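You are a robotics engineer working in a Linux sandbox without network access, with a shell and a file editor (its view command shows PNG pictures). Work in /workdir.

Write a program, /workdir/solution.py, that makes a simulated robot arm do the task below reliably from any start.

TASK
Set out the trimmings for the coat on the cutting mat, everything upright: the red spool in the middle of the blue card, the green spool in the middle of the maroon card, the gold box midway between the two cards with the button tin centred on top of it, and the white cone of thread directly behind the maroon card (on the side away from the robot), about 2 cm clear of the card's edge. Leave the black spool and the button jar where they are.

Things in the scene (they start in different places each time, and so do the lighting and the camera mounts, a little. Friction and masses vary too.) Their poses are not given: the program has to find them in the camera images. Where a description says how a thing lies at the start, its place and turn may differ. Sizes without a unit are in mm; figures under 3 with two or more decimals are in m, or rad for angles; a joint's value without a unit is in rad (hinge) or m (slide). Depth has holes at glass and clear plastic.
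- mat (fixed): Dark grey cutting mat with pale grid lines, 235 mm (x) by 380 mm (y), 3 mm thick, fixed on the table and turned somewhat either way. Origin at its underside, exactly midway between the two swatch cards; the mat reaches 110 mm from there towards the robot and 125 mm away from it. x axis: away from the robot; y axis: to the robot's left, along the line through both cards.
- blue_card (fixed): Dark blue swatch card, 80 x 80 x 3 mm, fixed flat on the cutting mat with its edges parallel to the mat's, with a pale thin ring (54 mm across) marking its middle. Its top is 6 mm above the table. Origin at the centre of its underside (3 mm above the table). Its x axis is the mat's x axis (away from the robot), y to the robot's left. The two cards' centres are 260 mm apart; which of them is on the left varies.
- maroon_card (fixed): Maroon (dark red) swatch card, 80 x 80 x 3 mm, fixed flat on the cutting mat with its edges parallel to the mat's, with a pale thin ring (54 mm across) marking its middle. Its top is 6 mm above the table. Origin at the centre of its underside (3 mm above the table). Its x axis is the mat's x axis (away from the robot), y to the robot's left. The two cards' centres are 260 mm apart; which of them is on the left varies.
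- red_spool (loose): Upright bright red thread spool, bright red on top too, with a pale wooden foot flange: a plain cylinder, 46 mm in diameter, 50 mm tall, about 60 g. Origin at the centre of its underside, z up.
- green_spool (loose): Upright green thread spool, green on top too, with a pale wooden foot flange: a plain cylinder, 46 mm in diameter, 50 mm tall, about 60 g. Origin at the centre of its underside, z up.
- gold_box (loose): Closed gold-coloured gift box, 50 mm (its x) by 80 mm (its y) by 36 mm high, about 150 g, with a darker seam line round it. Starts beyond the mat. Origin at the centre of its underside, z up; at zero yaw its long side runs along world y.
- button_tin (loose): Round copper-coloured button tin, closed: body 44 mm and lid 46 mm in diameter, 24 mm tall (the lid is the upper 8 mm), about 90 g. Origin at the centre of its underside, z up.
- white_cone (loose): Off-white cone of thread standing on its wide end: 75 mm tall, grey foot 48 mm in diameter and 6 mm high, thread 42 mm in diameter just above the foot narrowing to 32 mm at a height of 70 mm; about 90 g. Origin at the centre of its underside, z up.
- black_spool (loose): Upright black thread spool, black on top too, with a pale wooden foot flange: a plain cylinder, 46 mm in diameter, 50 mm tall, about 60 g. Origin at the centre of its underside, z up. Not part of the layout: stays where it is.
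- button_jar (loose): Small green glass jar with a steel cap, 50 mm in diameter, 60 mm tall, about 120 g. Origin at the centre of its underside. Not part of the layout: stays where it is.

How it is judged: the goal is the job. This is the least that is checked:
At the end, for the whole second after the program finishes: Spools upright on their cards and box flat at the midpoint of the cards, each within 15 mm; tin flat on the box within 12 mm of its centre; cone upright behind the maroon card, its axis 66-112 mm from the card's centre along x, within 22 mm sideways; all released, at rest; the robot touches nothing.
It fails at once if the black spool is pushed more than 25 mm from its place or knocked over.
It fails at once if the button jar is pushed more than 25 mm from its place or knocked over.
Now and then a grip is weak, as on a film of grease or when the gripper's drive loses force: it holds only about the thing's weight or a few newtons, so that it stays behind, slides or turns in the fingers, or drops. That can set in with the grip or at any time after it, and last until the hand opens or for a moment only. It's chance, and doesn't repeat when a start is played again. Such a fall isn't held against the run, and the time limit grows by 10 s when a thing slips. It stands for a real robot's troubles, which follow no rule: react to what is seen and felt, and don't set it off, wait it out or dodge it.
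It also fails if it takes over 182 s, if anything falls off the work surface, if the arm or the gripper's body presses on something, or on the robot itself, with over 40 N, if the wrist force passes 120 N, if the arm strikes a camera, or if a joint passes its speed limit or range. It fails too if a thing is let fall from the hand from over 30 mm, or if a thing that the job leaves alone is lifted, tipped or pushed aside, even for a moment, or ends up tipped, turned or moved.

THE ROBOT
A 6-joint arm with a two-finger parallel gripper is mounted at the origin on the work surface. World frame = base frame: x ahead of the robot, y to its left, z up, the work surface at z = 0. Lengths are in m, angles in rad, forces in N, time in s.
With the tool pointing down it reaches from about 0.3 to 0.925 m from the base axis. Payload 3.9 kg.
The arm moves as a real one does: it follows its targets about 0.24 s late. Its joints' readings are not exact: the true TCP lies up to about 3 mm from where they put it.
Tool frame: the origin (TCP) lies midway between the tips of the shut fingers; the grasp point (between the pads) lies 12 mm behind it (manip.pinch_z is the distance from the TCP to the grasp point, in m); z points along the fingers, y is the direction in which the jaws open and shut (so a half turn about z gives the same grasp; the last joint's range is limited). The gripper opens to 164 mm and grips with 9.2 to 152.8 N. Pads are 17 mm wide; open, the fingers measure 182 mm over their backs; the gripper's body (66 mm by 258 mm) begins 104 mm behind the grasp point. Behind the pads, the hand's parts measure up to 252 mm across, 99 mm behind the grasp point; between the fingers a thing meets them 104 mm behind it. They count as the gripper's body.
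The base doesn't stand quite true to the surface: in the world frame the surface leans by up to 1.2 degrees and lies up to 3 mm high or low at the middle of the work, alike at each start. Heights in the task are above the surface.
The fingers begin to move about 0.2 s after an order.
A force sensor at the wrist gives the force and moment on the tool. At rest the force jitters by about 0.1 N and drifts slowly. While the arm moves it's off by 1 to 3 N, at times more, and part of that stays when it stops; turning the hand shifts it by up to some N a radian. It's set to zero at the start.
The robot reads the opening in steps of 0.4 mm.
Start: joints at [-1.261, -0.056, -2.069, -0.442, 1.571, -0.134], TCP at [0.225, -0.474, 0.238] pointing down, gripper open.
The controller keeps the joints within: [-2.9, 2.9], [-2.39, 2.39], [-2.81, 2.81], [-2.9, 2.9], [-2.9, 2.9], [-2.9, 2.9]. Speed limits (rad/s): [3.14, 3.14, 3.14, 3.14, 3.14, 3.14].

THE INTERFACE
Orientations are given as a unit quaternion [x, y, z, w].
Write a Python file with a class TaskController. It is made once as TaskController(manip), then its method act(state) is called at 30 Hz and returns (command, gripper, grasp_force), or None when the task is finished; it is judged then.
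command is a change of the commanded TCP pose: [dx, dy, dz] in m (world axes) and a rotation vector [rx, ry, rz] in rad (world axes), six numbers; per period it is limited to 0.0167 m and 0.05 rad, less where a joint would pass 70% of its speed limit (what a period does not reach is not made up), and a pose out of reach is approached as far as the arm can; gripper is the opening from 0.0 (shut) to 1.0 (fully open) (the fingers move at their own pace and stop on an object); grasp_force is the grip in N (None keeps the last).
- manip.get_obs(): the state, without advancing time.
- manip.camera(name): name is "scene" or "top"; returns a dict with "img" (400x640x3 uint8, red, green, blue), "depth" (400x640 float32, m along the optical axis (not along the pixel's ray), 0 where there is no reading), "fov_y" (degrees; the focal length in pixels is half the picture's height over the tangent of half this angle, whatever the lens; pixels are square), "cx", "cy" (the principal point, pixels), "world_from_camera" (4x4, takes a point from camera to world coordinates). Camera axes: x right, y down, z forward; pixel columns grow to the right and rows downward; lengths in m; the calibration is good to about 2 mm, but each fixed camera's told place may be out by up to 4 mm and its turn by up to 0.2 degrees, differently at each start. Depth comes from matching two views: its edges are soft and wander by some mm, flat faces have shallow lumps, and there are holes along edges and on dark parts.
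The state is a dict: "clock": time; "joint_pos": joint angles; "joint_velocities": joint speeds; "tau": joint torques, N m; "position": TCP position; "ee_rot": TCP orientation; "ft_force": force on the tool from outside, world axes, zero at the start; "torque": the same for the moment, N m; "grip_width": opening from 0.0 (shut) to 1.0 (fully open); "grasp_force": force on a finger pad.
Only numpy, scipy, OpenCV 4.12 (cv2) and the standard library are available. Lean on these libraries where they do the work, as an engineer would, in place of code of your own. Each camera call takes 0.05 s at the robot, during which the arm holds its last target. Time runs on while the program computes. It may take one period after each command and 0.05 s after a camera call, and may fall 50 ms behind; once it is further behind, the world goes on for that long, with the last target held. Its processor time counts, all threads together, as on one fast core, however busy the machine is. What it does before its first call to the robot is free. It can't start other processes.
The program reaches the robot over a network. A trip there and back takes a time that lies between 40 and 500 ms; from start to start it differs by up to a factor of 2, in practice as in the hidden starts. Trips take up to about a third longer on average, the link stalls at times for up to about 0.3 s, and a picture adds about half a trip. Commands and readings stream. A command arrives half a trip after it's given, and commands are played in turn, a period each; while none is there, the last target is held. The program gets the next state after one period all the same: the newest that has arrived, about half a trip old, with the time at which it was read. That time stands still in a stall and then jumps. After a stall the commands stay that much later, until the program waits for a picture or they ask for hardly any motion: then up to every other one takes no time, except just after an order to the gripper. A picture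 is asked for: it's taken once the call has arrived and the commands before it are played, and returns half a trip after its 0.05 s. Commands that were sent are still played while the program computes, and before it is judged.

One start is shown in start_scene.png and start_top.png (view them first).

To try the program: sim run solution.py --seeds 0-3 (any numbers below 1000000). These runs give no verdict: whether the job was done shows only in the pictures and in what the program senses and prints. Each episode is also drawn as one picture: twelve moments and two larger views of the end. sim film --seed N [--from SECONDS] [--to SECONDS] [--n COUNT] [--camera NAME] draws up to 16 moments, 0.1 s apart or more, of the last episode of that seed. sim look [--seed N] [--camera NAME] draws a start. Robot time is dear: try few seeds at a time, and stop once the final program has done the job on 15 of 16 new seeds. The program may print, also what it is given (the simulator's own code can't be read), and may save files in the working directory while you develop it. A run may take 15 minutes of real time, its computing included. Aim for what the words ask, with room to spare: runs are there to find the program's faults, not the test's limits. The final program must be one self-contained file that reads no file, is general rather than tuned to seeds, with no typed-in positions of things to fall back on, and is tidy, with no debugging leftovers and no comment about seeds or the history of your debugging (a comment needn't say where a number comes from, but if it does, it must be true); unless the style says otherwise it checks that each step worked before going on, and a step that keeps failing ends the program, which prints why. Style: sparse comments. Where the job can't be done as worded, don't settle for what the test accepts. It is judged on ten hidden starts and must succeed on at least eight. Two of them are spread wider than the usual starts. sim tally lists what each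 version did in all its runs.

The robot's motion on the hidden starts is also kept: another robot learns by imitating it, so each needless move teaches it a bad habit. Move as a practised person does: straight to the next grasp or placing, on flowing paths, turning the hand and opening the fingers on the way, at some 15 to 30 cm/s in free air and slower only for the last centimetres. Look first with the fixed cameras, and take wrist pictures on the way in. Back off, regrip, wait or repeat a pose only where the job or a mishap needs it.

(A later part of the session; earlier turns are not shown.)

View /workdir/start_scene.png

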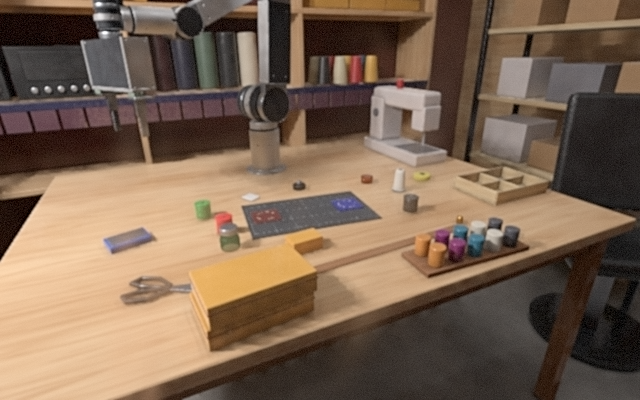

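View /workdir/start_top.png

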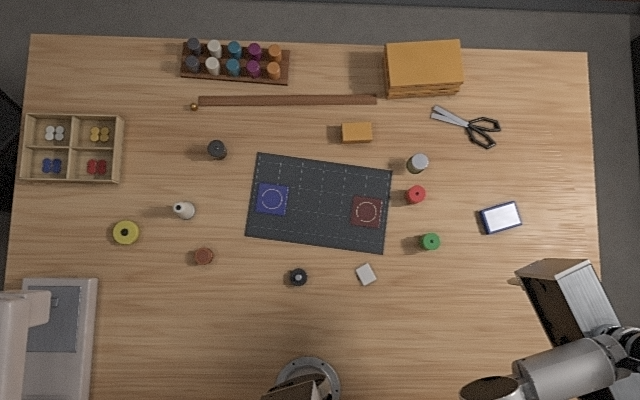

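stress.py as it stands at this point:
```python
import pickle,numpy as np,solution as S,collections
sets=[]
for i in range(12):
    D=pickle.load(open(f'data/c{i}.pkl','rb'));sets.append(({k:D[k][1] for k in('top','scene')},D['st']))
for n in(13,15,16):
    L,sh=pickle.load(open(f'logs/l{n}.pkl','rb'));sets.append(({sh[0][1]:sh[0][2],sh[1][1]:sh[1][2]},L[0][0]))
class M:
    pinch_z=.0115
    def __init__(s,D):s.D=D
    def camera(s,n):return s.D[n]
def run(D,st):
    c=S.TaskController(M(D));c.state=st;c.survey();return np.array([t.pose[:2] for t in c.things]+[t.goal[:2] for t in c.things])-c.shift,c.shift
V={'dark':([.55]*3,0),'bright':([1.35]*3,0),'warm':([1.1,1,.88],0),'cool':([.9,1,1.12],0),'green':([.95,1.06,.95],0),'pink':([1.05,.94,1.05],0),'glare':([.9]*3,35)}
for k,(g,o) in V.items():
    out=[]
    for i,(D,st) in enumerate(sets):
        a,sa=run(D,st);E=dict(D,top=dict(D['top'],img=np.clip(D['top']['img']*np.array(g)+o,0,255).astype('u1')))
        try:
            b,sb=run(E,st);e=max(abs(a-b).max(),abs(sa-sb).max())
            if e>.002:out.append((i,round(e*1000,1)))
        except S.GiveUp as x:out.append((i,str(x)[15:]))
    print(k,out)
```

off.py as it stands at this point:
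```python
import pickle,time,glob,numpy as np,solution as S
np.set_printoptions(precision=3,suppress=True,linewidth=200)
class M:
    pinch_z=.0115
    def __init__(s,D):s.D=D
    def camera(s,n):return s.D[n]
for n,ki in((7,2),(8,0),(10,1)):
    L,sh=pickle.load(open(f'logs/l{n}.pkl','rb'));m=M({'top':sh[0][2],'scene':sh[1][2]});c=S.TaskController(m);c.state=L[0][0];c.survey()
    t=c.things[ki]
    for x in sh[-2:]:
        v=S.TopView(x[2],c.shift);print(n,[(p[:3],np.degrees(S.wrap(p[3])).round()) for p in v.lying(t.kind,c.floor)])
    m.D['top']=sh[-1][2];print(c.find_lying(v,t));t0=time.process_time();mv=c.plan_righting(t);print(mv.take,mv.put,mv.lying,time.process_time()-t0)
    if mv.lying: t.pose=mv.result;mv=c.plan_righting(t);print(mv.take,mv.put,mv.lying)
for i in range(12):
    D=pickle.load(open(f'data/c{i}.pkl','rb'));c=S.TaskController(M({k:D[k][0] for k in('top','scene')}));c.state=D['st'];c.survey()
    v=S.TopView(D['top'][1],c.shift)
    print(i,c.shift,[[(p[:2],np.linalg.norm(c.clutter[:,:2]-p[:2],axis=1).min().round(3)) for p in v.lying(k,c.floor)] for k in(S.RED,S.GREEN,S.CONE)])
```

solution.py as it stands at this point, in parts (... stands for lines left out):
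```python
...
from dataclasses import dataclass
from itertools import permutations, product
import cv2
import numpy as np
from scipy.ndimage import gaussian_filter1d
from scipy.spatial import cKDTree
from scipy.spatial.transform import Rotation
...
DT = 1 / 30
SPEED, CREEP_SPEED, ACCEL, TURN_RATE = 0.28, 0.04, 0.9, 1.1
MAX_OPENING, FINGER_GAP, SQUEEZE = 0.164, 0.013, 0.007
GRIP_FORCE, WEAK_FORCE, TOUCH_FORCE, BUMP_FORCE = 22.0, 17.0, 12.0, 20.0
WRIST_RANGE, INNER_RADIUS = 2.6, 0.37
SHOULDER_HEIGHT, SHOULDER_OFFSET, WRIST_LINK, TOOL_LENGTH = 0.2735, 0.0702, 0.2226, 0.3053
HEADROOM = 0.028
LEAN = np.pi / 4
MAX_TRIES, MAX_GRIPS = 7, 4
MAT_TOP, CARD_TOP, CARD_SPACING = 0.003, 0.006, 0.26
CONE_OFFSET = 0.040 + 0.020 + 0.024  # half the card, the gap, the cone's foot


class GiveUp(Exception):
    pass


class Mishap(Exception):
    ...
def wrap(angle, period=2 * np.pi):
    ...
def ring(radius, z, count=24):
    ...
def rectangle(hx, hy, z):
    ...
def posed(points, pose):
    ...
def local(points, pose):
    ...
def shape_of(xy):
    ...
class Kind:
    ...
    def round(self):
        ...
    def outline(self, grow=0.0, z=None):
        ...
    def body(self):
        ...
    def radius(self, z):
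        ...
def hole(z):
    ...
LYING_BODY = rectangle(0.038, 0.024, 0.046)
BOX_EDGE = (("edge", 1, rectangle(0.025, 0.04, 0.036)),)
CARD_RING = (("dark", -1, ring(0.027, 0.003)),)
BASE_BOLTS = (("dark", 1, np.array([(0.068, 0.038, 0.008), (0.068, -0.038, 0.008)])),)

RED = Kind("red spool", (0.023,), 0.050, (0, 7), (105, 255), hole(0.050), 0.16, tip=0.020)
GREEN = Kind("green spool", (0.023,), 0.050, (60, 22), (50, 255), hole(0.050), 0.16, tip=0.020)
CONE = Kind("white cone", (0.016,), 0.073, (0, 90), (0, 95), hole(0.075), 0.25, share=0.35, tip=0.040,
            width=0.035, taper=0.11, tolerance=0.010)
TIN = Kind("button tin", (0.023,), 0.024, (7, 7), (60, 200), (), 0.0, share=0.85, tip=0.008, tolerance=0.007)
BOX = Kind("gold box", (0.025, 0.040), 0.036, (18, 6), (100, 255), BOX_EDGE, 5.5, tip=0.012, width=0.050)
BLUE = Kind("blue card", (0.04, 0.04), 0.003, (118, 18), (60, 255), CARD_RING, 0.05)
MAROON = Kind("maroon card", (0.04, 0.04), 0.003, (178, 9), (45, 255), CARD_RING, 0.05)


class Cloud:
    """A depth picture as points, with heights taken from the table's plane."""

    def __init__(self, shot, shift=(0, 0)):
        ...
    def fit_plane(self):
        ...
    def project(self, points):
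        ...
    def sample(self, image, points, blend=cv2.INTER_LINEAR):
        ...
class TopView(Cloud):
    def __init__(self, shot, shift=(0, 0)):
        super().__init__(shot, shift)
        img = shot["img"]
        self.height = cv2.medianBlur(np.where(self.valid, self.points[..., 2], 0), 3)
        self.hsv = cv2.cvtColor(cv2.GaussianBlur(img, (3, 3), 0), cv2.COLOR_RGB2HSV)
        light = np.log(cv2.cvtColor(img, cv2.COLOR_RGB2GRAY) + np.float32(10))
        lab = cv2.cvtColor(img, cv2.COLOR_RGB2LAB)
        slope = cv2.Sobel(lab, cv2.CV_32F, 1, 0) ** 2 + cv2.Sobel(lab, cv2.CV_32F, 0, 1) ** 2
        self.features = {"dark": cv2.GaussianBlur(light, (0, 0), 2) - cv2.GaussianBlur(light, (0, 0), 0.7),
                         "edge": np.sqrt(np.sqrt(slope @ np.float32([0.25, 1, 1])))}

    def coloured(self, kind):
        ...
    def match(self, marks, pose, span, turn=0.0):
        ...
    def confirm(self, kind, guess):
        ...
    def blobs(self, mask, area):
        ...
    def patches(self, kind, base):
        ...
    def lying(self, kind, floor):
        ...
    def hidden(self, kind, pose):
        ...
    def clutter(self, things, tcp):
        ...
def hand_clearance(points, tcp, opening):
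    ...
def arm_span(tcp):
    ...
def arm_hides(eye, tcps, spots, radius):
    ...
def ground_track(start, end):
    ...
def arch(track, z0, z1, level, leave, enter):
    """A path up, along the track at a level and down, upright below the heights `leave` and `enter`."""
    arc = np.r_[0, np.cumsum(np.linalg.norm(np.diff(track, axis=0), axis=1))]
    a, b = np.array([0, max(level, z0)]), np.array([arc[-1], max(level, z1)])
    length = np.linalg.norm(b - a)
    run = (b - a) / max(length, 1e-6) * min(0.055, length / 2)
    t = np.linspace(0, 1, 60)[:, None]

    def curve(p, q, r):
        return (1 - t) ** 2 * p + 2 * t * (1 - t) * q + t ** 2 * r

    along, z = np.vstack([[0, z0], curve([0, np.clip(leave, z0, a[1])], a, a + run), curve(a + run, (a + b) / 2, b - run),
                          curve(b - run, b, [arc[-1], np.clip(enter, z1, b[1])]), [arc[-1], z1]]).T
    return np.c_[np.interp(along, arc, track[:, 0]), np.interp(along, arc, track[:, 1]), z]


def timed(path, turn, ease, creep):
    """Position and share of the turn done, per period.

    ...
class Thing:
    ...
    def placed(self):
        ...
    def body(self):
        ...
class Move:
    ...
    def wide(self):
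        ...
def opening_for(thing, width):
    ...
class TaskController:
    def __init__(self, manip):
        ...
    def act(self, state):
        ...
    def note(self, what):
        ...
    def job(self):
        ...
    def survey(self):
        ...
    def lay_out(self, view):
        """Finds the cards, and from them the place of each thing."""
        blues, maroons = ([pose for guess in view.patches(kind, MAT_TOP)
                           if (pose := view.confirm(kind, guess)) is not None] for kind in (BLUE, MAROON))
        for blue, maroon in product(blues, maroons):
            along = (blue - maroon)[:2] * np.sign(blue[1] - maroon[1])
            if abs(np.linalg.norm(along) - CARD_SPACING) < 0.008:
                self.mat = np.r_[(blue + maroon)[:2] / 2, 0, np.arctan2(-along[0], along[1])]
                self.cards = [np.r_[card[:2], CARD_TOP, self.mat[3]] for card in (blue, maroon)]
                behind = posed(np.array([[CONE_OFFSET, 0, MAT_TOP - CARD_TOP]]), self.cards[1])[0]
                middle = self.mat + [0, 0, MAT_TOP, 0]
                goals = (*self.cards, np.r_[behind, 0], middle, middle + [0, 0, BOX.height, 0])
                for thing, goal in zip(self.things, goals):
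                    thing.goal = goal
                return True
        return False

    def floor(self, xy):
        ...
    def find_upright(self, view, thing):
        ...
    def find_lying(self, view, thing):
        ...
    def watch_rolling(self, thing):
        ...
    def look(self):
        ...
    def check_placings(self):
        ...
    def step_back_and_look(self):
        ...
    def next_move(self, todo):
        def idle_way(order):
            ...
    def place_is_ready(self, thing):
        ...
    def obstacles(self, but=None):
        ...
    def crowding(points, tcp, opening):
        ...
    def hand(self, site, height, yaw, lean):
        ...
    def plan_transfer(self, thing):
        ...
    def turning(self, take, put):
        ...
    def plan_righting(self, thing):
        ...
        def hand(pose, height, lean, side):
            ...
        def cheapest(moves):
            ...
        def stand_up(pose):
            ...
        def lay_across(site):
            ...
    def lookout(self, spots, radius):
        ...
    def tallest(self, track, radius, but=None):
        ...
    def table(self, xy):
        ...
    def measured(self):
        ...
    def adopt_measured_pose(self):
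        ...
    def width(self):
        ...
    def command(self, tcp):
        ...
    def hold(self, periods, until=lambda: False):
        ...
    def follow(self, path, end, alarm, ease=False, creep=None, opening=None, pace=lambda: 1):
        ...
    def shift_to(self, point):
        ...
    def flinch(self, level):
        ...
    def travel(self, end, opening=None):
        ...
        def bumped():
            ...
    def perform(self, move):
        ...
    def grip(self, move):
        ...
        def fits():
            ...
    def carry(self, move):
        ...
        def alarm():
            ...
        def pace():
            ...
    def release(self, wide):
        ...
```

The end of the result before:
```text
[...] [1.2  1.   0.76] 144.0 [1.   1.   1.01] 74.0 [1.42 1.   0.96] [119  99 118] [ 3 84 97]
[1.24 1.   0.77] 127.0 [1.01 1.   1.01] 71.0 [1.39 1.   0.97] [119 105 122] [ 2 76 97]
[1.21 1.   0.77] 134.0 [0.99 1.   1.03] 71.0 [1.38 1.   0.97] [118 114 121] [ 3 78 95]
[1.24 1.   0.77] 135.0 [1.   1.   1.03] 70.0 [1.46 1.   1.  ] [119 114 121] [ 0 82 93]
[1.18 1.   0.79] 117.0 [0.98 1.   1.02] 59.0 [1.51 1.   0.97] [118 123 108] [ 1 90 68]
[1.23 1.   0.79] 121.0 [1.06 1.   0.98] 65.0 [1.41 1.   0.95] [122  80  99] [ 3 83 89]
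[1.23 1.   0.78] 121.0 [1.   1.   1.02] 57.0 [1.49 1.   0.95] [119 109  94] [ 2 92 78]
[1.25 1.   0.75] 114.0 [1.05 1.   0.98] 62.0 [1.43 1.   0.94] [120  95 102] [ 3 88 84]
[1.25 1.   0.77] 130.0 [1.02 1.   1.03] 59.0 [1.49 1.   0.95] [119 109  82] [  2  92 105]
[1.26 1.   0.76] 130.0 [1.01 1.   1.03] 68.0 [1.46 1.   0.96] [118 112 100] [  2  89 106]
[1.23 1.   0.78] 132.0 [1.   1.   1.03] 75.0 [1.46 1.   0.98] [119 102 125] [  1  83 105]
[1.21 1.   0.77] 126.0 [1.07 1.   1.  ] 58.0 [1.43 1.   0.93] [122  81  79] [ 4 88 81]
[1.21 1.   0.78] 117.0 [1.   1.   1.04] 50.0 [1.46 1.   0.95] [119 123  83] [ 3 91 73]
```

```bash
cd /workdir; python3 - <<'E'
s=open('solution.py').read()
def rep(a,b,n=1):
    global s
    assert s.count(a)==n,(a,s.count(a))
    s=s.replace(a,b)
rep('''        img = shot["img"]
        self.height = cv2.medianBlur(np.where(self.valid, self.points[..., 2], 0), 3)
''','''        self.height = cv2.medianBlur(np.where(self.valid, self.points[..., 2], 0), 3)
        wood = np.median(shot["img"][::4, ::4][(self.valid & (abs(self.height) < 0.005))[::4, ::4]], axis=0)
        img = cv2.transform(shot["img"], np.diag(np.clip(WOOD_TINT * wood[1] / wood, 0.85, 1.18)))
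''')
rep("CONE_OFFSET =","WOOD_TINT = np.array([1.23, 1, 0.775])  # the table's colour, for white balance\nCONE_OFFSET =")
rep("(118, 18), (60, 255)","(118, 18), (45, 255)")
open('solution.py','w').write(s)
E
python3 stress.py; python3 off.py | head -4; cat solution.py
```

```text
dark [(0, np.float64(2.5)), (1, np.float64(3.3))]
bright [(0, 'button tin')]
warm [(1, np.float64(3.3))]
cool []
green []
pink [(1, np.float64(3.3))]
glare [(0, 'two cards'), (1, np.float64(3.3)), (7, 'two cards'), (13, 'two cards')]
7 [(array([0.665, 0.17 , 0.   ]), np.float64(-127.0))]
7 [(array([0.68 , 0.159, 0.   ]), np.float64(-134.0))]
True
[ 0.68   0.159  0.011 -2.337  0.   ] [ 0.631  0.155  0.012 -1.331  0.   ] True 0.010545440000000017
"""Sets out the coat trimmings on the cutting mat.

A thing's pose is (x, y, height of its underside above the table, yaw); when it lies on its side,
the yaw points from its foot to its top. The TCP's pose has a fifth number, a lean about the jaw axis.
"""
from dataclasses import dataclass
from itertools import permutations, product

import cv2
import numpy as np
from scipy.ndimage import gaussian_filter1d
from scipy.spatial import cKDTree
from scipy.spatial.transform import Rotation

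cv2.setNumThreads(1)

DT = 1 / 30
SPEED, CREEP_SPEED, ACCEL, TURN_RATE = 0.28, 0.04, 0.9, 1.1
MAX_OPENING, FINGER_GAP, SQUEEZE = 0.164, 0.013, 0.007
GRIP_FORCE, WEAK_FORCE, TOUCH_FORCE, BUMP_FORCE = 22.0, 17.0, 12.0, 20.0
WRIST_RANGE, INNER_RADIUS = 2.6, 0.37
SHOULDER_HEIGHT, SHOULDER_OFFSET, WRIST_LINK, TOOL_LENGTH = 0.2735, 0.0702, 0.2226, 0.3053
HEADROOM = 0.028
LEAN = np.pi / 4
MAX_TRIES, MAX_GRIPS = 7, 4
MAT_TOP, CARD_TOP, CARD_SPACING = 0.003, 0.006, 0.26
WOOD_TINT = np.array([1.23, 1, 0.775])  # the table's colour, for white balance
CONE_OFFSET = 0.040 + 0.020 + 0.024  # half the card, the gap, the cone's foot


class GiveUp(Exception):
    pass


class Mishap(Exception):
    pass


def wrap(angle, period=2 * np.pi):
    return (angle + period / 2) % period - period / 2


def ring(radius, z, count=24):
    a = np.linspace(0, 2 * np.pi, count, endpoint=False)
    return np.c_[radius * np.cos(a), radius * np.sin(a), np.full(count, z)]


def rectangle(hx, hy, z):
    return np.array([(a * hx, b * hy, z) for side in (-1, 1) for t in np.linspace(-0.8, 0.8, 7)
                     for a, b in ((side, t), (t, side))])


def posed(points, pose):
    """Model points (n, 3) put at poses (..., 4)."""
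    pose = np.asarray(pose)[..., None, :]
    c, s = np.cos(pose[..., 3]), np.sin(pose[..., 3])
    x, y, z = points.T
    return np.stack([c * x - s * y, s * x + c * y, z + 0 * c], -1) + pose[..., :3]


def local(points, pose):
    return posed(np.atleast_2d(points) - pose[:3], [0, 0, 0, -pose[3]])


def shape_of(xy):
    """Centre, least and greatest spread, and the direction of the greatest."""
    variance, axes = np.linalg.eigh(np.cov(xy.T))
    return xy.mean(0), np.sqrt(variance), np.arctan2(axes[1, 1], axes[0, 1])


@dataclass(frozen=True, eq=False)
class Kind:
    name: str
    top: tuple  # half sizes of the top face; one number if it is round
    height: float
    hue: tuple  # middle and half range, OpenCV units
    saturation: tuple
    marks: tuple  # (feature image, weight, model points) for the fine fit
    contrast: float  # least score of the marks
    share: float = 0.55  # least share of the top face that must have its height and colour
    tip: float = 0.0  # height of the fingertips on it when gripped
    width: float = 0.046  # where it is gripped
    taper: float = 0.0
    tolerance: float = 0.008

    @property
    def round(self):
        return len(self.top) == 1

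    def outline(self, grow=0.0, z=None):
        shape = ring if self.round else rectangle
        return shape(*(np.array(self.top) + grow), self.height if z is None else z)

    def body(self):
        return np.vstack([self.outline(self.taper * (self.height - z), z) for z in np.linspace(0, self.height, 3)])

    def radius(self, z):
        return self.top[0] + self.taper * (self.height - z)


def hole(z):
    return (("dark", 1, ring(0, z, 1)),)


LYING_BODY = rectangle(0.038, 0.024, 0.046)
BOX_EDGE = (("edge", 1, rectangle(0.025, 0.04, 0.036)),)
CARD_RING = (("dark", -1, ring(0.027, 0.003)),)
BASE_BOLTS = (("dark", 1, np.array([(0.068, 0.038, 0.008), (0.068, -0.038, 0.008)])),)

RED = Kind("red spool", (0.023,), 0.050, (0, 7), (105, 255), hole(0.050), 0.16, tip=0.020)
GREEN = Kind("green spool", (0.023,), 0.050, (60, 22), (50, 255), hole(0.050), 0.16, tip=0.020)
CONE = Kind("white cone", (0.016,), 0.073, (0, 90), (0, 95), hole(0.075), 0.25, share=0.35, tip=0.040,
            width=0.035, taper=0.11, tolerance=0.010)
TIN = Kind("button tin", (0.023,), 0.024, (7, 7), (60, 200), (), 0.0, share=0.85, tip=0.008, tolerance=0.007)
BOX = Kind("gold box", (0.025, 0.040), 0.036, (18, 6), (100, 255), BOX_EDGE, 5.5, tip=0.012, width=0.050)
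BLUE = Kind("blue card", (0.04, 0.04), 0.003, (118, 18), (45, 255), CARD_RING, 0.05)
MAROON = Kind("maroon card", (0.04, 0.04), 0.003, (178, 9), (45, 255), CARD_RING, 0.05)


class Cloud:
    """A depth picture as points, with heights taken from the table's plane."""

    def __init__(self, shot, shift=(0, 0)):
        depth = shot["depth"]
        self.valid = depth > 0
        self.focal = len(depth) / 2 / np.tan(np.radians(shot["fov_y"]) / 2)
        self.centre = np.array([shot["cx"], shot["cy"]])
        pose = np.array(shot["world_from_camera"], float)
        pose[:2, 3] += shift
        self.axes, self.eye = pose[:3, :3], pose[:3, 3]
        v, u = np.indices(depth.shape, np.float32)
        scale = depth / np.float32(self.focal)
        points = cv2.merge([(u - float(shot["cx"])) * scale, (v - float(shot["cy"])) * scale, depth])
        self.points = cv2.transform(points, pose[:3])
        self.plane = self.fit_plane()
        self.points[..., 2] -= self.points[..., :2] @ self.plane[:2] + self.plane[2]

    def fit_plane(self):
        p = self.points[::4, ::4][self.valid[::4, ::4]].astype(float)
        p = p[(np.hypot(p[:, 0], p[:, 1]) < 0.9) & (p[:, 0] > 0.15) & (abs(p[:, 2]) < 0.025)]
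        terms = np.c_[p[:, :2], np.ones(len(p))]
        keep = np.ones(len(p), bool)
        for band in (0.01, 0.006, 0.005):
            plane = np.linalg.lstsq(terms[keep], p[keep, 2], rcond=None)[0]
            keep = abs(p[:, 2] - terms @ plane) < band
        return plane

    def project(self, points):
        p = points - self.eye
        p[..., 2] += points[..., :2] @ self.plane[:2] + self.plane[2]
        p = p @ self.axes
        return (p[..., :2] / p[..., 2:] * self.focal + self.centre).astype(np.float32)

    def sample(self, image, points, blend=cv2.INTER_LINEAR):
        pixels = self.project(points).reshape(-1, points.shape[-2], 2)
        return cv2.remap(image, pixels, None, blend, borderMode=cv2.BORDER_REPLICATE)


class TopView(Cloud):
    def __init__(self, shot, shift=(0, 0)):
        super().__init__(shot, shift)
        self.height = cv2.medianBlur(np.where(self.valid, self.points[..., 2], 0), 3)
        wood = np.median(shot["img"][::4, ::4][(self.valid & (abs(self.height) < 0.005))[::4, ::4]], axis=0)
        img = cv2.transform(shot["img"], np.diag(np.clip(WOOD_TINT * wood[1] / wood, 0.85, 1.18)))
        self.hsv = cv2.cvtColor(cv2.GaussianBlur(img, (3, 3), 0), cv2.COLOR_RGB2HSV)
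        light = np.log(cv2.cvtColor(img, cv2.COLOR_RGB2GRAY) + np.float32(10))
        lab = cv2.cvtColor(img, cv2.COLOR_RGB2LAB)
        slope = cv2.Sobel(lab, cv2.CV_32F, 1, 0) ** 2 + cv2.Sobel(lab, cv2.CV_32F, 0, 1) ** 2
        self.features = {"dark": cv2.GaussianBlur(light, (0, 0), 2) - cv2.GaussianBlur(light, (0, 0), 0.7),
                         "edge": np.sqrt(np.sqrt(slope @ np.float32([0.25, 1, 1])))}

    def coloured(self, kind):
        hue, saturation = self.hsv[..., 0].astype(np.int16), self.hsv[..., 1]
        return ((abs((hue - kind.hue[0] + 90) % 180 - 90) <= kind.hue[1])
                & (saturation >= kind.saturation[0]) & (saturation <= kind.saturation[1]))

    def match(self, marks, pose, span, turn=0.0):
        """The pose near the given one at which the marks show best, and their score."""
        for reach, swing in ((span, turn), (0.0015, turn / 4)):
            d = np.linspace(-reach, reach, 1 + 2 * max(3, round(reach / 0.0015)))
            yaws = np.linspace(-swing, swing, 7 if turn else 1)
            poses = pose + np.stack(np.meshgrid(d, d, [0], yaws), -1).reshape(-1, 4)
            score = sum(weight * self.sample(self.features[name], posed(points, poses), cv2.INTER_CUBIC).mean(1)
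                        for name, weight, points in marks)
            pose = poses[score.argmax()]
        return pose, score.max()

    def confirm(self, kind, guess):
        """The thing's exact pose if it stands upright near the guess, else None."""
        pose, contrast = self.match(kind.marks, guess, 0.0105, 0.15 * (kind is BOX)) if kind.marks else (guess, 0)
        top = pose[2] + kind.height
        face = posed(kind.outline(-0.007), pose)
        colour = self.sample(np.float32(self.coloured(kind)), face).mean()
        level = np.mean(abs(self.sample(self.height, face) - top) < 0.011)
        rim = self.sample(self.height, posed(kind.outline(0.016), pose))
        free = np.mean(rim < top - 0.010) if kind.tip else 1
        return pose if contrast >= kind.contrast and min(colour, level) > kind.share and free > 0.65 else None

    def blobs(self, mask, area):
        """The connected parts of a mask that have about the given area, the best first."""
        _, labels, stats, _ = cv2.connectedComponentsWithStats(np.uint8(mask & self.valid))
        share = stats[:, cv2.CC_STAT_AREA] * (self.eye[2] / self.focal) ** 2 / area
        for label in np.argsort(abs(np.log(share))):
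            if label and 0.4 < share[label] < 2.2:
                yield labels == label

    def patches(self, kind, base):
        """Rough poses of the patches that have the colour, height and size of the thing's top."""
        mask = self.coloured(kind) & (abs(self.height - base - kind.height) < 0.011)
        for blob in self.blobs(mask, (np.pi if kind.round else 4) * kind.top[0] * kind.top[-1]):
            centre, spread, direction = shape_of(self.points[blob, :2])
            if spread[1] < max(kind.top) and centre[0] > 0.1 and np.linalg.norm(centre) < 0.925:
                yield np.r_[centre, base, wrap(direction + np.pi / 2, np.pi) if kind is BOX else 0]

    def lying(self, kind, floor):
        """Poses at which a spool or the cone may be lying on its side."""
        coloured, radius = self.coloured(kind), kind.radius(kind.height / 2)
        mask = cv2.morphologyEx(np.uint8(coloured & (abs(self.height - 0.042) < 0.016)), cv2.MORPH_OPEN, np.ones((3, 3)))
        for blob in self.blobs(mask > 0, 1.7 * radius * kind.height):
            base, crest = floor(self.points[blob, :2].mean(0)), np.percentile(self.height[blob], 90)
            near = (cv2.dilate(np.uint8(blob), np.ones((7, 7))) > 0) & self.valid
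            ridge = near & (self.height > crest - 0.009 - kind.taper * kind.height)
            centre, spread, direction = shape_of(self.points[ridge, :2])
            _, bore = self.match(hole(crest), np.r_[centre, 0, 0], 0.005)
            if not 0.2 < spread[1] / kind.height < 0.34 or bore > 0.2 or crest > base + 0.053:
                continue
            body = near & (self.height > crest - 0.020)
            along = (self.points[body, :2] - self.points[body, :2].mean(0)) @ [np.cos(direction), np.sin(direction)]
            wooden = ~coloured & (abs(self.hsv[..., 0] - 13.0) < 14) & (self.hsv[..., 1] > 45)
            footward = along @ (self.height if kind.taper else wooden)[body]
            sides = [(z - kind.height / 2, side * kind.radius(z), kind.radius(z))
                     for z in np.linspace(0.15, 0.9, 10) * kind.height for side in (-1, 1)]
            guess = np.r_[centre, base, direction + np.pi * (footward > 0)]
            pose, _ = self.match((("edge", 1, np.array(sides)),), guess, 0.003, 0.25)
            axis = np.array([np.cos(pose[3]), np.sin(pose[3])])
            pose[:2] += axis * ((centre - pose[:2]) @ axis)
            yield pose

    def hidden(self, kind, pose):
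        spot = posed(np.vstack([kind.outline(0.008), kind.outline(-0.010)]), pose)
        covered = (self.height > 0.09) | ~self.valid
        return self.sample(np.float32(covered), spot).mean() > 0.1

    def clutter(self, things, tcp):
        """Points of all that stands on the table, less the given things and the robot."""
        low = cv2.morphologyEx(np.uint8(self.height > 0.012), cv2.MORPH_OPEN, np.ones((3, 3)))
        raised = (low > 0) | (self.height > 0.02)
        _, labels = cv2.connectedComponents(np.uint8((self.height > 0.09) | ~self.valid))
        near_tcp = np.linalg.norm(self.points[..., :2] - tcp[:2], axis=-1) < 0.1
        skip = np.uint8(np.isin(labels, labels[near_tcp & (self.height > tcp[2])]))
        for thing in things:
            pixels = self.project(thing.body())
            cv2.fillConvexPoly(skip, cv2.convexHull(pixels).round().astype(np.int32), 1)
        keep = raised & self.valid & (cv2.dilate(skip, np.ones((9, 9))) == 0)
        points = np.c_[self.points[keep, :2], self.height[keep]]
        points = points[np.hypot(points[:, 0], points[:, 1]) > 0.2]
        return points[np.unique(np.round(points / 0.008) @ [1e6, 1e3, 1], return_index=True)[1]]


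def hand_clearance(points, tcp, opening):
    """Least distance from the points to the fingers and body, as the hand comes down to a pose."""
    x, y, z = Rotation.from_euler("y", -tcp[4]).apply(local(points, tcp)).T
    x, y = abs(x), abs(y)
    flare = np.clip(z - 0.02, 0, 0.09)
    finger = np.hypot(np.maximum(x - 0.0085 - 0.15 * flare, 0), np.maximum(y - opening / 2 - 0.009 - 0.3 * flare, 0))
    finger = np.hypot(finger, 3 * np.maximum(-z, 0))
    body = np.linalg.norm(np.maximum([x - 0.035, y - 0.13, 0.108 - z], 0), axis=0)
    return np.minimum(finger, body).min(initial=1.0)


def arm_span(tcp):
    """Distance from the shoulder to the fourth joint; at 0.145 the elbow is folded to its limit."""
    back = Rotation.from_euler("yz", [tcp[4], tcp[3]]).apply([0, 0, 1])
    wrist = tcp[:3] + TOOL_LENGTH * back
    reach = np.sqrt(max(wrist[:2] @ wrist[:2] - SHOULDER_OFFSET ** 2, 0))
    bearing = np.arctan2(wrist[1], wrist[0]) - np.arctan2(SHOULDER_OFFSET, reach)
    pitch = np.arctan2(back[:2] @ [np.cos(bearing), np.sin(bearing)], back[2])
    along, up = reach - WRIST_LINK * np.cos(pitch), wrist[2] - SHOULDER_HEIGHT + WRIST_LINK * np.sin(pitch)
    return np.hypot(along, up) if along > 0 else 0.0


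def arm_hides(eye, tcps, spots, radius):
    """For each TCP pose, whether the arm comes near a line of sight to the spots."""
    hand = [(0, y, z) for y in (-0.1, -0.05, 0, 0.05, 0.1) for z in (0.14, 0.23)]
    hand += [(0, -0.025, 0.02), (0, 0.025, 0.02), (0, 0, 0.08), (0, 0, 0.32)]
    forearm = tcps[:, None, :3] * [[f, f, 1] for f in np.linspace(0.3, 1, 8)] + [0, 0, 0.4]
    balls = np.concatenate([posed(np.array(hand), tcps), forearm], 1) - eye
    sizes = np.r_[[0.045] * 10, 0.025, 0.025, 0.06, 0.06, [0.1] * 8] + radius
    sights = np.array(spots) - eye
    sights /= np.linalg.norm(sights, axis=1)[:, None]
< truncated lines 302-555 >
...lan_righting(thing)):
                return move
            if not thing.lying and self.place_is_ready(thing) and (move := self.plan_transfer(thing)):
                return move
        raise GiveUp(f"the hand cannot get at the {' or the '.join(thing.kind.name for thing in todo)}")

    def place_is_ready(self, thing):
        kind = thing.kind
        x, y, z = local(np.vstack([other.body() for other in self.things if other is not thing]), thing.goal).T
        gap = np.hypot(x, y) - kind.radius(0) if kind.round else np.maximum(abs(x) - kind.top[0], abs(y) - kind.top[1])
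        taken = (gap < 0.004) & (z > 0.004) & (z < max(kind.height - 0.004, 0.046 * kind.round))
        return not taken.any() and (thing is not self.tin or self.box.placed)

    def obstacles(self, but=None):
        return np.vstack([self.clutter] + [thing.body() for thing in self.things if thing is not but])

    @staticmethod
    def crowding(points, tcp, opening):
        """A cost that grows as the open hand gets near the points; infinite if the pose won't do."""
        radius, least_room, least_span = (0.45, 0.01, 0.19) if tcp[4] else (0.18, 0.003, 0.152)
        if abs(np.arctan2(tcp[1], tcp[0]) - tcp[3]) > WRIST_RANGE - 0.5 * abs(tcp[4]) \
                or min(arm_span(tcp), arm_span(tcp + [0, 0, 0.05, 0, 0])) < least_span:
            return np.inf
        room = hand_clearance(points[np.linalg.norm(points[:, :2] - tcp[:2], axis=1) < radius], tcp, opening)
        return 150 * max(0.025 - room, 0) if room > least_room else np.inf

    def hand(self, site, height, yaw, lean):
        """The TCP pose that puts the middle of the pads at a height above a site."""
        back = Rotation.from_euler("yz", [lean, yaw]).apply([0, 0, self.manip.pinch_z])
        return np.r_[site[:3] + [0, 0, height] - back, yaw, lean]

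    def plan_transfer(self, thing):
        """The way to take a thing to its place with room for the fingers and little turning."""
        kind, points = thing.kind, self.obstacles(thing)
        if kind.round:
            yaws = self.tcp[3] + np.arange(-12, 13) * np.pi / 12
            choices = [(kind.width, yaws, yaws)]
        else:
            quarters = np.arange(-3, 4) * np.pi / 2
            choices = [(2 * half, thing.pose[3] + quarters[i::2], thing.goal[3] + quarters[i::2])
                       for i, half in enumerate(kind.top)]
        # A lean is for things too near the base for the upright hand.
        for leans in ([0], [-0.3, 0.3]):
            options = []
            for lean, (width, *yaw_lists) in product(leans, choices):
                ends = []
                for site, yaws in zip((thing.pose, thing.goal), yaw_lists):
                    tcps = [self.hand(site, kind.tip + self.manip.pinch_z, yaw, lean) for yaw in yaws]
                    ends.append([(tcp, self.crowding(points, tcp, opening_for(thing, width))) for tcp in tcps])
                options += [(a + b + self.turning(take, put), take, put, width) for (take, a), (put, b) in product(*ends)]
            cost, take, put, width = min(options, key=lambda option: option[0])
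            if np.isfinite(cost):
                return Move(thing, take, put, width, thing.goal.copy())
        return None

    def turning(self, take, put):
        return abs(take[3] - self.tcp[3]) + 1.1 * abs(put[3] - take[3]) + 4 * abs(take[4])

    def plan_righting(self, thing):
        """Stands a fallen thing up by leaning the hand from one side to the other.

        The arm leans freely only across its reach, so the thing may first have to be laid that way.
        """
        kind, points = thing.kind, self.obstacles(thing)
        radius = kind.radius(kind.height / 2)
        width = 2 * radius - 0.003 * bool(kind.taper)
        wide = opening_for(thing, width)

        def hand(pose, height, lean, side):
            return self.hand(pose, height, wrap(pose[3] + np.pi * (side < 0)), side * lean)

        def cheapest(moves):
            costs = [self.crowding(points, move.take, wide) + self.crowding(points, move.put, wide)
                     + self.turning(move.take, move.put) for move in moves]
            return moves[np.argmin(costs)] if np.isfinite(costs).any() else None

        def stand_up(pose):
            if abs(np.cos(pose[3] - np.arctan2(pose[1], pose[0]))) > 0.45 or np.hypot(*pose[:2]) > 0.68 or abs(pose[1]) > 0.28:
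                return None
            return cheapest([Move(thing, hand(pose, radius + 0.002, LEAN, side),
                                  hand(pose, kind.height / 2 + 0.001, -LEAN - kind.taper, side), width, pose.copy())
                             for side in (1, -1)])

        def lay_across(site):
            poses = [np.r_[site, self.floor(site), np.arctan2(site[1], site[0]) + turn] for turn in (-np.pi / 2, np.pi / 2)]
            return cheapest([Move(thing, take, hand(pose, radius + 0.003, lean, side), width, pose, lying=True)
                             for pose in poses if stand_up(pose) for take, lean, side in takes])

        if move := stand_up(thing.pose):
            return move
        takes = [(take, lean, side) for lean, side in product((0, -0.5, 0.5), (1, -1))
                 if np.isfinite(self.crowding(points, take := hand(thing.pose, radius + 0.002, lean, side), wide))]
        reach, bearing = np.meshgrid(np.arange(0.5, 0.66, 0.03), np.linspace(-0.48, 0.48, 17))
        sites = np.c_[(reach * np.cos(bearing)).ravel(), (reach * np.sin(bearing)).ravel()]
        sites = sites[cKDTree(points[:, :2]).query(sites)[0] > 0.065]
        for site in sites[np.argsort(np.linalg.norm(sites - thing.pose[:2], axis=1))] if takes else ():
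            if len({self.floor(p) for p in ring(0.03, 0, 6)[:, :2] + site}) == 1 and (move := lay_across(site)):
                return move
        return None

    def lookout(self, spots, radius):
        x, y = np.meshgrid(np.arange(0.30, 0.71, 0.025), np.arange(-0.5, 0.36, 0.025))
        tcps = np.stack(np.broadcast_arrays(x, y, 0.125, self.tcp[3], 0), -1).reshape(-1, 5)
        reach, bearing = np.hypot(tcps[:, 0], tcps[:, 1]), np.arctan2(tcps[:, 1], tcps[:, 0])
        tcps = tcps[(reach > 0.34) & (reach < 0.75) & (abs(bearing - self.tcp[3]) < WRIST_RANGE)]
        if spots:
            tcps = tcps[~arm_hides(self.eye, tcps, spots, radius)]
        if not len(tcps):
            return self.home
        return tcps[np.linalg.norm(tcps[:, :2] - self.tcp[:2], axis=1).argmin()]

    def tallest(self, track, radius, but=None):
        """The height that the fingertips must clear within a radius of a track."""
        points = self.obstacles(but)
        distance, _ = cKDTree(track).query(points[:, :2], distance_upper_bound=0.14)
        return max(points[distance < radius, 2].max(initial=CARD_TOP),
                   points[np.isfinite(distance), 2].max(initial=0) - 0.1)

    # Moving

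    def table(self, xy):
        return self.plane @ [xy[0], xy[1], 1]

    def measured(self):
        position = self.state["position"]
        return position - [0, 0, self.table(position)]

    def adopt_measured_pose(self):
        self.position, self.rotation = np.array(self.state["position"]), Rotation.from_quat(self.state["ee_rot"])
        _, lean, yaw = self.rotation.as_euler("xyz")
        bearing = np.arctan2(self.position[1], self.position[0])
        self.tcp = np.r_[self.measured(), bearing + wrap(yaw - bearing), lean if abs(lean) > 0.01 else 0]

    def width(self):
        return self.state["grip_width"] * MAX_OPENING

    def command(self, tcp):
        position = tcp[:3] + [0, 0, self.table(tcp)]
        rotation = Rotation.from_euler("xyz", [np.pi, tcp[4], tcp[3]])
        delta = np.r_[position - self.position, (rotation * self.rotation.inv()).as_rotvec()]
        self.tcp, self.step, self.position, self.rotation = tcp, tcp - self.tcp, position, rotation
        return delta, self.opening / MAX_OPENING, GRIP_FORCE

    def hold(self, periods, until=lambda: False):
        for _ in range(periods):
            if until():
                return True
            yield self.command(self.tcp)
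        return False

    def follow(self, path, end, alarm, ease=False, creep=None, opening=None, pace=lambda: 1):
        """Runs along a path to a pose. Breaks off with the alarm's report if there is one."""
        first, change = self.tcp[3:], end[3:] - self.tcp[3:]
        track = timed(path, np.hypot(change[0], 1.6 * change[1]), ease, creep)
        ticks, tick, rate = np.arange(len(track)), 0, 1
        while tick < ticks[-1]:
            rate += 0.4 * (pace() - rate)
            tick += rate
            *position, share = (np.interp(tick, ticks, x) for x in track.T)
            if opening is not None and share > 0.1:
                self.opening = opening
            yield self.command(np.r_[position, first + share * change])
            if report := alarm():
                return report
        return None

    def shift_to(self, point):
        """A short, brisk, straight move."""
        for tcp in np.linspace(self.tcp, np.r_[point[:3], self.tcp[3:]],
                               3 + int(np.linalg.norm(point[:3] - self.tcp[:3]) / 0.005))[1:]:
            yield self.command(tcp)

    def flinch(self, level):
        """Brakes, and goes straight back up to the level if the hand is below it."""
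        start, glide = self.tcp, self.step * [1, 1, 0, 1, 1]
        rise = max(level - start[2], 0)
        periods = max(7, int(rise / 0.006))
        for t in np.linspace(0, 1, periods + 1)[1:]:
            done = min(t * periods / 7, 1)
            yield self.command(start + glide * 3.5 * done * (2 - done) + [0, 0, rise * t * (2 - t), 0, 0])

    def travel(self, end, opening=None):
        """Moves the empty hand: to a grasp if an opening is given, else to a pose in free air."""
        start, radius = self.tcp, min(max(self.opening, opening or 0) / 2 + 0.025, 0.08)
        track = ground_track(start, end)
        leave, enter = (self.tallest(track[[i]], 0.035) + 0.002 for i in (0, -1))
        level = max(self.tallest(track, radius) + HEADROOM, leave + 0.035, enter + 0.04,
                    0.1 if start[4] or end[4] else 0)

        def bumped():
            return opening and np.linalg.norm(self.state["ft_force"]) > BUMP_FORCE

        path = arch(track, start[2], end[2], level, leave, enter)
        if (yield from self.follow(path, end, bumped, creep=0.003 if opening else None, opening=opening)):
            yield from self.flinch(level)
            raise Mishap("the hand ran into something")

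    def perform(self, move):
        thing, wide = move.thing, move.wide
        if thing.tries >= MAX_TRIES:
            raise GiveUp(f"the {thing.kind.name} is not in its place after {MAX_TRIES} tries")
        thing.tries += 1
        try:
            yield from self.travel(move.take, opening=wide)
            for _ in range(MAX_GRIPS):
                carried = (yield from self.grip(move)) and (yield from self.carry(move))
                yield from self.release(wide)
                if carried:
                    break
                self.note(f"the grip on the {thing.kind.name} is weak; gripping again")
            else:
                raise GiveUp(f"the grip on the {thing.kind.name} stays weak")
        except Mishap:
            self.opening = wide
            thing.seen = False
            if self.state["grasp_force"] > 1:
                yield from self.release(wide)
            raise
        if thing is self.box and self.tin.pose[2] > BOX.height:
            self.tin.seen = False
        thing.pose, thing.lying, thing.seen = move.result, move.lying, False

    def grip(self, move):
        """Closes on the thing, and tells whether the grip is firm."""
        # The fingers are sent only a little past the thing's width, so they don't snap shut if it slips.
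        self.opening = move.width - SQUEEZE
        yield from self.hold(3)
        self.check_placings()
        if move.thing is self.tin:
            move.put[:2] = move.result[:2] = self.tin.goal[:2]

        def fits():
            return abs(self.width() - move.width) < SQUEEZE - 0.002

        yield from self.hold(75, lambda: fits() and self.state["grasp_force"] > 1 or self.width() < self.opening + 0.001)
        firm = yield from self.hold(8, lambda: self.state["grasp_force"] > WEAK_FORCE)
        if not fits():
            if np.linalg.norm(self.measured() - self.tcp[:3]) > 0.008 and np.linalg.norm(self.state["ft_force"]) < 5:
                self.adopt_measured_pose()
            raise Mishap(f"the fingers closed to {self.width() * 1000:.0f} mm at the {move.thing.kind.name}")
        return firm

    def carry(self, move):
        """Takes the thing to its place. Returns False, with the thing put back, if the grip fades at lift-off."""
        thing, start, put, held = move.thing, self.tcp, move.put, self.width()
        hang = max(start[2] - thing.pose[2], put[2] - move.result[2])
        # Below the top of the thing as it will stand, the fingertips could land on it if it has just fallen.
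        leave, enter = start[2] + 0.006, move.result[2] + (2 * thing.kind.radius(0) if move.lying else thing.kind.height)
        radius = 0.06 if thing is self.box or thing.lying else 0.05
        track = ground_track(start, put)
        level = max(self.tallest(track, radius, thing) + HEADROOM + hang, leave + 0.03, enter + 0.015)
        overlap = min(thing.kind.height - thing.kind.tip - 0.003, 0.018)

        def alarm():
            force = self.state["grasp_force"]
            if force < 1 and self.width() < held - 0.002:
                return "lost"
            if force < WEAK_FORCE and np.linalg.norm((self.tcp - start)[:3]) < overlap and self.step[2] >= 0:
                return "weak"
            here = self.measured()
            if force > 1:
                thing.pose = np.r_[here[:2], self.floor(here), thing.pose[3]]
            arriving = self.step[2] <= 0 and self.tcp[2] < enter and np.linalg.norm((here - put[:3])[:2]) < 0.01
            return "touch" if arriving and self.state["ft_force"][2] > TOUCH_FORCE else None

        def pace():
            return 0.5 if self.state["grasp_force"] < WEAK_FORCE and self.step[2] < 0 else 1

        path = arch(track, start[2], put[2], level, leave, enter)
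        report = yield from self.follow(path, put, alarm, ease=True, creep=enter - put[2], pace=pace)
        if report == "lost":
            self.opening = move.wide
            yield from self.flinch(max(level, 0.095))
            raise Mishap(f"the {thing.kind.name} slipped out of the fingers")
        if report == "weak":
            yield from self.shift_to(start)
        elif report == "touch":
            yield from self.shift_to(np.r_[put[:2], max(self.measured()[2], put[2])])
        return report != "weak"

    def release(self, wide):
        self.opening = wide
        if not (yield from self.hold(90, lambda: self.width() > wide - 1.5 * FINGER_GAP)):
            raise GiveUp("the fingers do not open")
```

```bash
cd /workdir; python3 - <<'E'
s=open('solution.py').read()
def rep(a,b,n=1):
    global s
    assert s.count(a)==n,(a,s.count(a))
    s=s.replace(a,b)
rep("import dataclass","import dataclass, replace")
rep("# (feature image, weight, model points) for the fine fit","# feature image and model points for the fine fit")
rep('''return (("dark", 1, ring(0, z, 1)),)''','''return "dark", np.array([(0, 0, z)])''')
rep('''(("edge", 1, rectangle(0.025, 0.04, 0.036)),)''','''"edge", rectangle(0.025, 0.04, 0.036)''')
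rep('''(("dark", -1, ring(0.027, 0.003)),)''','''"pale", ring(0.027, 0.003)''')
rep('''(("dark", 1, np.array([(0.068, 0.038, 0.008), (0.068, -0.038, 0.008)])),)''','''"dark", np.array([(0.068, 0.038, 0.008), (0.068, -0.038, 0.008)])''')
rep('''        self.features = {"dark": cv2.GaussianBlur(light, (0, 0), 2) - cv2.GaussianBlur(light, (0, 0), 0.7),
                         "edge": np''','''        dark = cv2.GaussianBlur(light, (0, 0), 2) - cv2.GaussianBlur(light, (0, 0), 0.7)
        self.features = {"dark": dark, "pale": -dark, "edge": np''')
rep('''            score = sum(weight * self.sample(self.features[name], posed(points, poses), cv2.INTER_CUBIC).mean(1)
                        for name, weight, points in marks)
''','''            score = self.sample(self.features[feature], posed(points, poses), cv2.INTER_CUBIC).mean(1)
''')
rep('''        for reach, swing in ((span''','''        feature, points = marks
        for reach, swing in ((span''')
rep('''(("edge", 1, np.array(sides)),)''','''("edge", np.array(sides))''')
rep('''        colour = self.sample(np.float32(self.coloured(kind)), face).mean()
''','''        middle = posed(kind.outline(-0.012), pose) if kind is TIN else face  # the lid's rim may glare
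        colour = self.sample(np.float32(self.coloured(kind)), middle).mean()
''')
rep('''        mask = self.coloured(kind) & (abs(self.height - base - kind.height) < 0.011)
''','''        coloured = grown(self.coloured(kind), 2 if kind is TIN else 0)
        mask = coloured & (abs(self.height - base - kind.height) < 0.011)
''')
rep('''def shape_of(''','''def grown(mask, pixels):
    return cv2.dilate(np.uint8(mask), np.ones((2 * pixels + 1,) * 2)) > 0


def despeckled(mask):
    return cv2.morphologyEx(np.uint8(mask), cv2.MORPH_OPEN, np.ones((3, 3))) > 0


def shape_of(''')
rep("cv2.morphologyEx(np.uint8(coloured & (abs(self.height - 0.042) < 0.016)), cv2.MORPH_OPEN, np.ones((3, 3)))","despeckled(coloured & (abs(self.height - 0.042) < 0.016))")
rep("self.blobs(mask > 0,","self.blobs(mask,")
rep("(cv2.dilate(np.uint8(blob), np.ones((7, 7))) > 0)","grown(blob, 3)")
rep('''        low = cv2.morphologyEx(np.uint8(self.height > 0.012), cv2.MORPH_OPEN, np.ones((3, 3)))
        raised = (low > 0) | (''','''        raised = despeckled(self.height > 0.012) | (''')
rep("(cv2.dilate(skip, np.ones((9, 9))) == 0)","~grown(skip, 4)")
rep('''        blues, maroons = ([pose for guess in view.patches(kind, MAT_TOP)
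''','''        blues, maroons = ([pose for least in (60, 45, 75)
                           for guess in view.patches(replace(kind, saturation=(least, 255)), MAT_TOP)
''')
rep("< overlap and self.step[2] >= 0","< overlap and self.step[2] > 0")
rep('''        hang = max(start[2] - thing.pose[2], put[2] - move.result[2])
        # Below the top of the thing as it will stand, the fingertips could land on it if it has just fallen.
        leave, enter = start[2] + 0.006, move.result[2] + (2 * thing.kind.radius(0) if move.lying else thing.kind.height)
''','''        hang, leave = max(start[2] - thing.pose[2], put[2] - move.result[2]), start[2] + 0.006
        # Below this height the fingertips would land on the thing if it had just fallen, so they go slowly.
        enter = move.result[2] + (2 * thing.kind.radius(0) if move.lying else thing.kind.height)
''')
rep('''            if abs(np.cos(pose[3] - np.arctan2(pose[1], pose[0]))) > 0.45 or np.hypot(*pose[:2]) > 0.68 or abs(pose[1]) > 0.28:
''','''            across = abs(np.cos(pose[3] - np.arctan2(pose[1], pose[0]))) < 0.45
            if not across or np.hypot(*pose[:2]) > 0.68 or abs(pose[1]) > 0.28:
''')
rep('''            poses = [np.r_[site, self.floor(site), np.arctan2(site[1], site[0]) + turn] for turn in (-np.pi / 2, np.pi / 2)]
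''','''            poses = [np.r_[site, self.floor(site), np.arctan2(site[1], site[0]) + way * np.pi / 2] for way in (-1, 1)]
''')
rep('''put, width) for (take, a), (put, b) in product(*ends)]''','''put, width)
                            for (take, a), (put, b) in product(*ends)]''')
rep('''        yield from self.hold(75, lambda: fits() and self.state["grasp_force"] > 1 or self.width() < self.opening + 0.001)
''','''        def stopped():
            return (fits() and self.state["grasp_force"] > 1) or self.width() < self.opening + 0.001

        yield from self.hold(75, stopped)
''')
rep('''np.vstack([[0, z0], curve([0, np.clip(leave, z0, a[1])], a, a + run), curve(a + run, (a + b) / 2, b - run),
                          curve(b - run''','''np.vstack([[0, z0], curve([0, np.clip(leave, z0, a[1])], a, a + run),
                          curve(a + run, (a + b) / 2, b - run),
                          curve(b - run''')
rep('''class GiveUp(Exception):
    pass''','''class GiveUp(Exception):
    """Ends the program."""''')
rep('''class Mishap(Exception):
    pass''','''class Mishap(Exception):
    """Breaks off a move; the program looks again and carries on."""''')
open('solution.py','w').write(s)
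E
awk 'length>120{print FILENAME":"FNR}' solution.py; wc -l solution.py; python3 stress.py; python3 off.py | head -16 | cut -c1-120; python3 dry.py 100 112 | cut -c1-110
python3 - <<'E'
exec(open('/workdir/stress.py').read().split("V={")[0])
for D,st in sets:
    c=S.TaskController(M(D));c.state=st;c.survey();v=S.TopView(D['top'],c.shift)
    print([sum(v.confirm(t.kind,g) is not None for g in v.patches(t.kind,.001)) for t in c.things],c.tin.pose[:2].round(4),end=' | ')
E
sed -n 305,400p solution.py
```

```text
843 solution.py
dark [(0, np.float64(2.5)), (1, np.float64(3.3))]
bright []
warm [(1, np.float64(3.3))]
cool []
green []
pink [(1, np.float64(3.3))]
glare [(0, 'two cards'), (1, np.float64(3.3)), (7, 'two cards'), (13, 'two cards')]
7 [(array([0.665, 0.17 , 0.   ]), np.float64(-127.0))]
7 [(array([0.68 , 0.159, 0.   ]), np.float64(-134.0))]
True
[ 0.68   0.159  0.011 -2.337  0.   ] [ 0.631  0.155  0.012 -1.331  0.   ] True 0.011134239999999851
[ 0.629  0.162  0.014 -1.331  0.785] [ 0.634  0.146  0.03  -1.331 -0.895] False
8 [(array([0.446, 0.248, 0.006]), np.float64(-175.0))]
8 [(array([0.446, 0.248, 0.006]), np.float64(-175.0))]
True
[0.446 0.248 0.019 0.084 0.   ] [ 0.511  0.228  0.017 -1.151  0.   ] True 0.009255189999999969
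[ 0.515  0.221  0.02  -1.151 -0.785] [ 0.508  0.236  0.021 -1.151  0.785] False
10 [(array([0.601, 0.062, 0.003]), np.float64(-24.0))]
10 [(array([0.6  , 0.062, 0.003]), np.float64(-24.0))]
True
[ 0.6    0.062  0.017 -0.417  0.   ] [ 0.586  0.071  0.017 -1.451  0.   ] True 0.009323160000000108
[ 0.585  0.079  0.02  -1.451  0.785] [ 0.587  0.063  0.021 -1.451 -0.785] False
0 [-0.003 -0.002] [[], [], []]
100  j3 -2.50 j6 1.97 v 1.31@5 room 36 cpu 0.01 [0.009 0.037] 31.2 s: all five things are seen in their places
101  j3 -2.59 j6 2.43 v 1.80@5 room 36 cpu 0.01 [0.009 0.037] 38.3 s: all five things are seen in their places
102  j3 -2.50 j6 1.42 v 1.03@5 room 41 cpu 0.01 [0.009 0.037] 28.1 s: all five things are seen in their places
103  j3 -2.59 j6 2.15 v 1.19@3 room 41 cpu 0.01 [0.009 0.037] 41.9 s: all five things are seen in their places
104  j3 -2.72 j6 2.06 v 1.23@3 room 36 cpu 0.01 [0.009 0.037] 26.2 s: all five things are seen in their places
105  j3 -2.60 j6 2.23 v 1.33@5 room 35 cpu 0.01 [0.009 0.037] 35.4 s: all five things are seen in their places
106  j3 -2.74 j6 0.78 v 1.46@3 room 36 cpu 0.01 [0.009 0.033] 26.7 s: all five things are seen in their places
107  j3 -2.60 j6 2.45 v 1.51@5 room 36 cpu 0.01 [0.009 0.037] 44.2 s: all five things are seen in their places
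108  j3 -2.57 j6 1.57 v 1.06@3 room 36 cpu 0.01 [0.009 0.037] 26.7 s: all five things are seen in their places
109  j3 -2.72 j6 2.44 v 1.29@3 room 43 cpu 0.01 [0.009 0.037] 41.2 s: all five things are seen in their places
110  j3 -2.64 j6 0.96 v 1.27@3 room 42 cpu 0.01 [0.009 0.037] 29.0 s: all five things are seen in their places
111  j3 -2.77 j6 2.25 v 1.68@5 room 52 cpu 0.01 [0.009 0.037] 35.5 s: all five things are seen in their places
[1, 1, 1, 1, 1] [ 0.5812 -0.3876] | [1, 1, 1, 1, 1] [ 0.5324 -0.4385] | [1, 1, 1, 1, 1] [0.5906 0.377 ] | [1, 1, 1, 1, 1] [0.3021 0.3563] | [1, 1, 1, 1, 1] [0.5531 0.4146] | [1, 1, 1, 1, 1] [ 0.4027 -0.2612] | [1, 1, 1, 1, 1] [ 0.4138 -0.2814] | [1, 1, 1, 1, 1] [0.6166 0.2904] | [1, 1, 1, 1, 1] [0.533  0.3884] | [1, 1, 1, 1, 1] [0.4729 0.4256] | [1, 1, 1, 1, 1] [0.3588 0.3559] | [1, 1, 1, 1, 1] [0.4847 0.3159] | [1, 1, 1, 1, 1] [0.546  0.3727] | [1, 1, 1, 1, 1] [0.5911 0.2843] | [1, 1, 1, 1, 1] [ 0.5431 -0.2829] |     """The straight way between two places, bowed out where it would pass too near the robot's base."""
    xy = np.linspace(start[:2], end[:2], 120)
    r = np.linalg.norm(xy, axis=1)
    blend = 0.03
    depth = np.maximum(min(INNER_RADIUS + blend, r[0], r[-1]) - r, 0)
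    push = np.where(depth < 2 * blend, depth ** 2 / (4 * blend), depth - blend)
    return xy * (1 + push / r)[:, None]


def arch(track, z0, z1, level, leave, enter):
    """A path up, along the track at a level and down, upright below the heights `leave` and `enter`."""
    arc = np.r_[0, np.cumsum(np.linalg.norm(np.diff(track, axis=0), axis=1))]
    a, b = np.array([0, max(level, z0)]), np.array([arc[-1], max(level, z1)])
    length = np.linalg.norm(b - a)
    run = (b - a) / max(length, 1e-6) * min(0.055, length / 2)
    t = np.linspace(0, 1, 60)[:, None]

    def curve(p, q, r):
        return (1 - t) ** 2 * p + 2 * t * (1 - t) * q + t ** 2 * r

    along, z = np.vstack([[0, z0], curve([0, np.clip(leave, z0, a[1])], a, a + run),
                          curve(a + run, (a + b) / 2, b - run),
                          curve(b - run, b, [arc[-1], np.clip(enter, z1, b[1])]), [arc[-1], z1]]).T
    return np.c_[np.interp(along, arc, track[:, 0]), np.interp(along, arc, track[:, 1]), z]


def timed(path, turn, ease, creep):
    """Position and share of the turn done, per period.

    `ease` makes the start gentle; `creep` is the length of the slow stretch at the end, if any.
    """
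    arc = np.r_[0, np.cumsum(np.linalg.norm(np.diff(path, axis=0), axis=1))]
    s, ds = np.linspace(0, max(arc[-1], 1e-3), 200, retstep=True)
    p = np.stack([np.interp(s, arc, x) for x in path.T], -1)
    across = np.r_[0, np.cumsum(np.linalg.norm(np.diff(p[:, :2], axis=0), axis=1))]
    free = np.clip((p[:, 2] - p[:, 2].max() + 0.02) / 0.02, 0, 1)
    share = np.r_[0, np.cumsum(free[1:])] if across[-1] < 0.08 else across
    share = share / share[-1]
    share = share ** 2 * (3 - 2 * share)
    bend = np.linalg.norm(np.gradient(np.gradient(p, ds, axis=0), ds, axis=0), axis=1)
    v = np.minimum(np.sqrt(1.2 * ACCEL / (bend + 1e-6)), TURN_RATE / (abs(turn) * np.gradient(share, ds) + 1e-6))
    v = np.minimum(v, SPEED)
    if creep is not None:
        v = np.minimum(v, CREEP_SPEED + 4.0 * np.maximum(s[-1] - s - creep, 0))
    if ease:
        v = np.minimum(v, 0.03 + 4.0 * s)
    v[[0, -1]] = 0
    ramp = 2 * ACCEL * s
    v = np.sqrt(np.maximum(np.minimum(np.minimum.accumulate(v ** 2 - ramp) + ramp,
                                      np.minimum.accumulate((v ** 2 + ramp)[::-1])[::-1] - ramp), 0))
    clock = np.r_[0, np.cumsum(2 * ds / (v[1:] + v[:-1]))]
    ticks = np.arange(-DT, clock[-1] + 3 * DT, DT)
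    track = np.stack([np.interp(ticks, clock, x) for x in np.c_[p, share].T], -1)
    return gaussian_filter1d(track, 1.0, axis=0, mode="nearest", radius=2)


@dataclass(eq=False)
class Thing:
    kind: Kind
    pose: np.ndarray = None
    goal: np.ndarray = None
    lying: bool = False
    seen: bool = False  # the pose comes from a picture taken since it was last handled
    tries: int = 0

    @property
    def placed(self):
        error = self.pose[:3] - self.goal[:3]
        return not self.lying and np.hypot(*error[:2]) < self.kind.tolerance and abs(error[2]) < 0.01

    def body(self):
        return posed(LYING_BODY if self.lying else self.kind.body(), self.pose)


@dataclass
class Move:
    """One pick and place: the two hand poses, the width gripped and how the thing should end up."""
    thing: Thing
    take: np.ndarray
    put: np.ndarray
    width: float
    result: np.ndarray
    lying: bool = False

    @property
    def wide(self):
        return opening_for(self.thing, self.width)


def opening_for(thing, width):
    return width + 2 * FINGER_GAP * (1.6 if thing.lying else 1)


class TaskController:
    def __init__(self, manip):
        self.manip = manip
```

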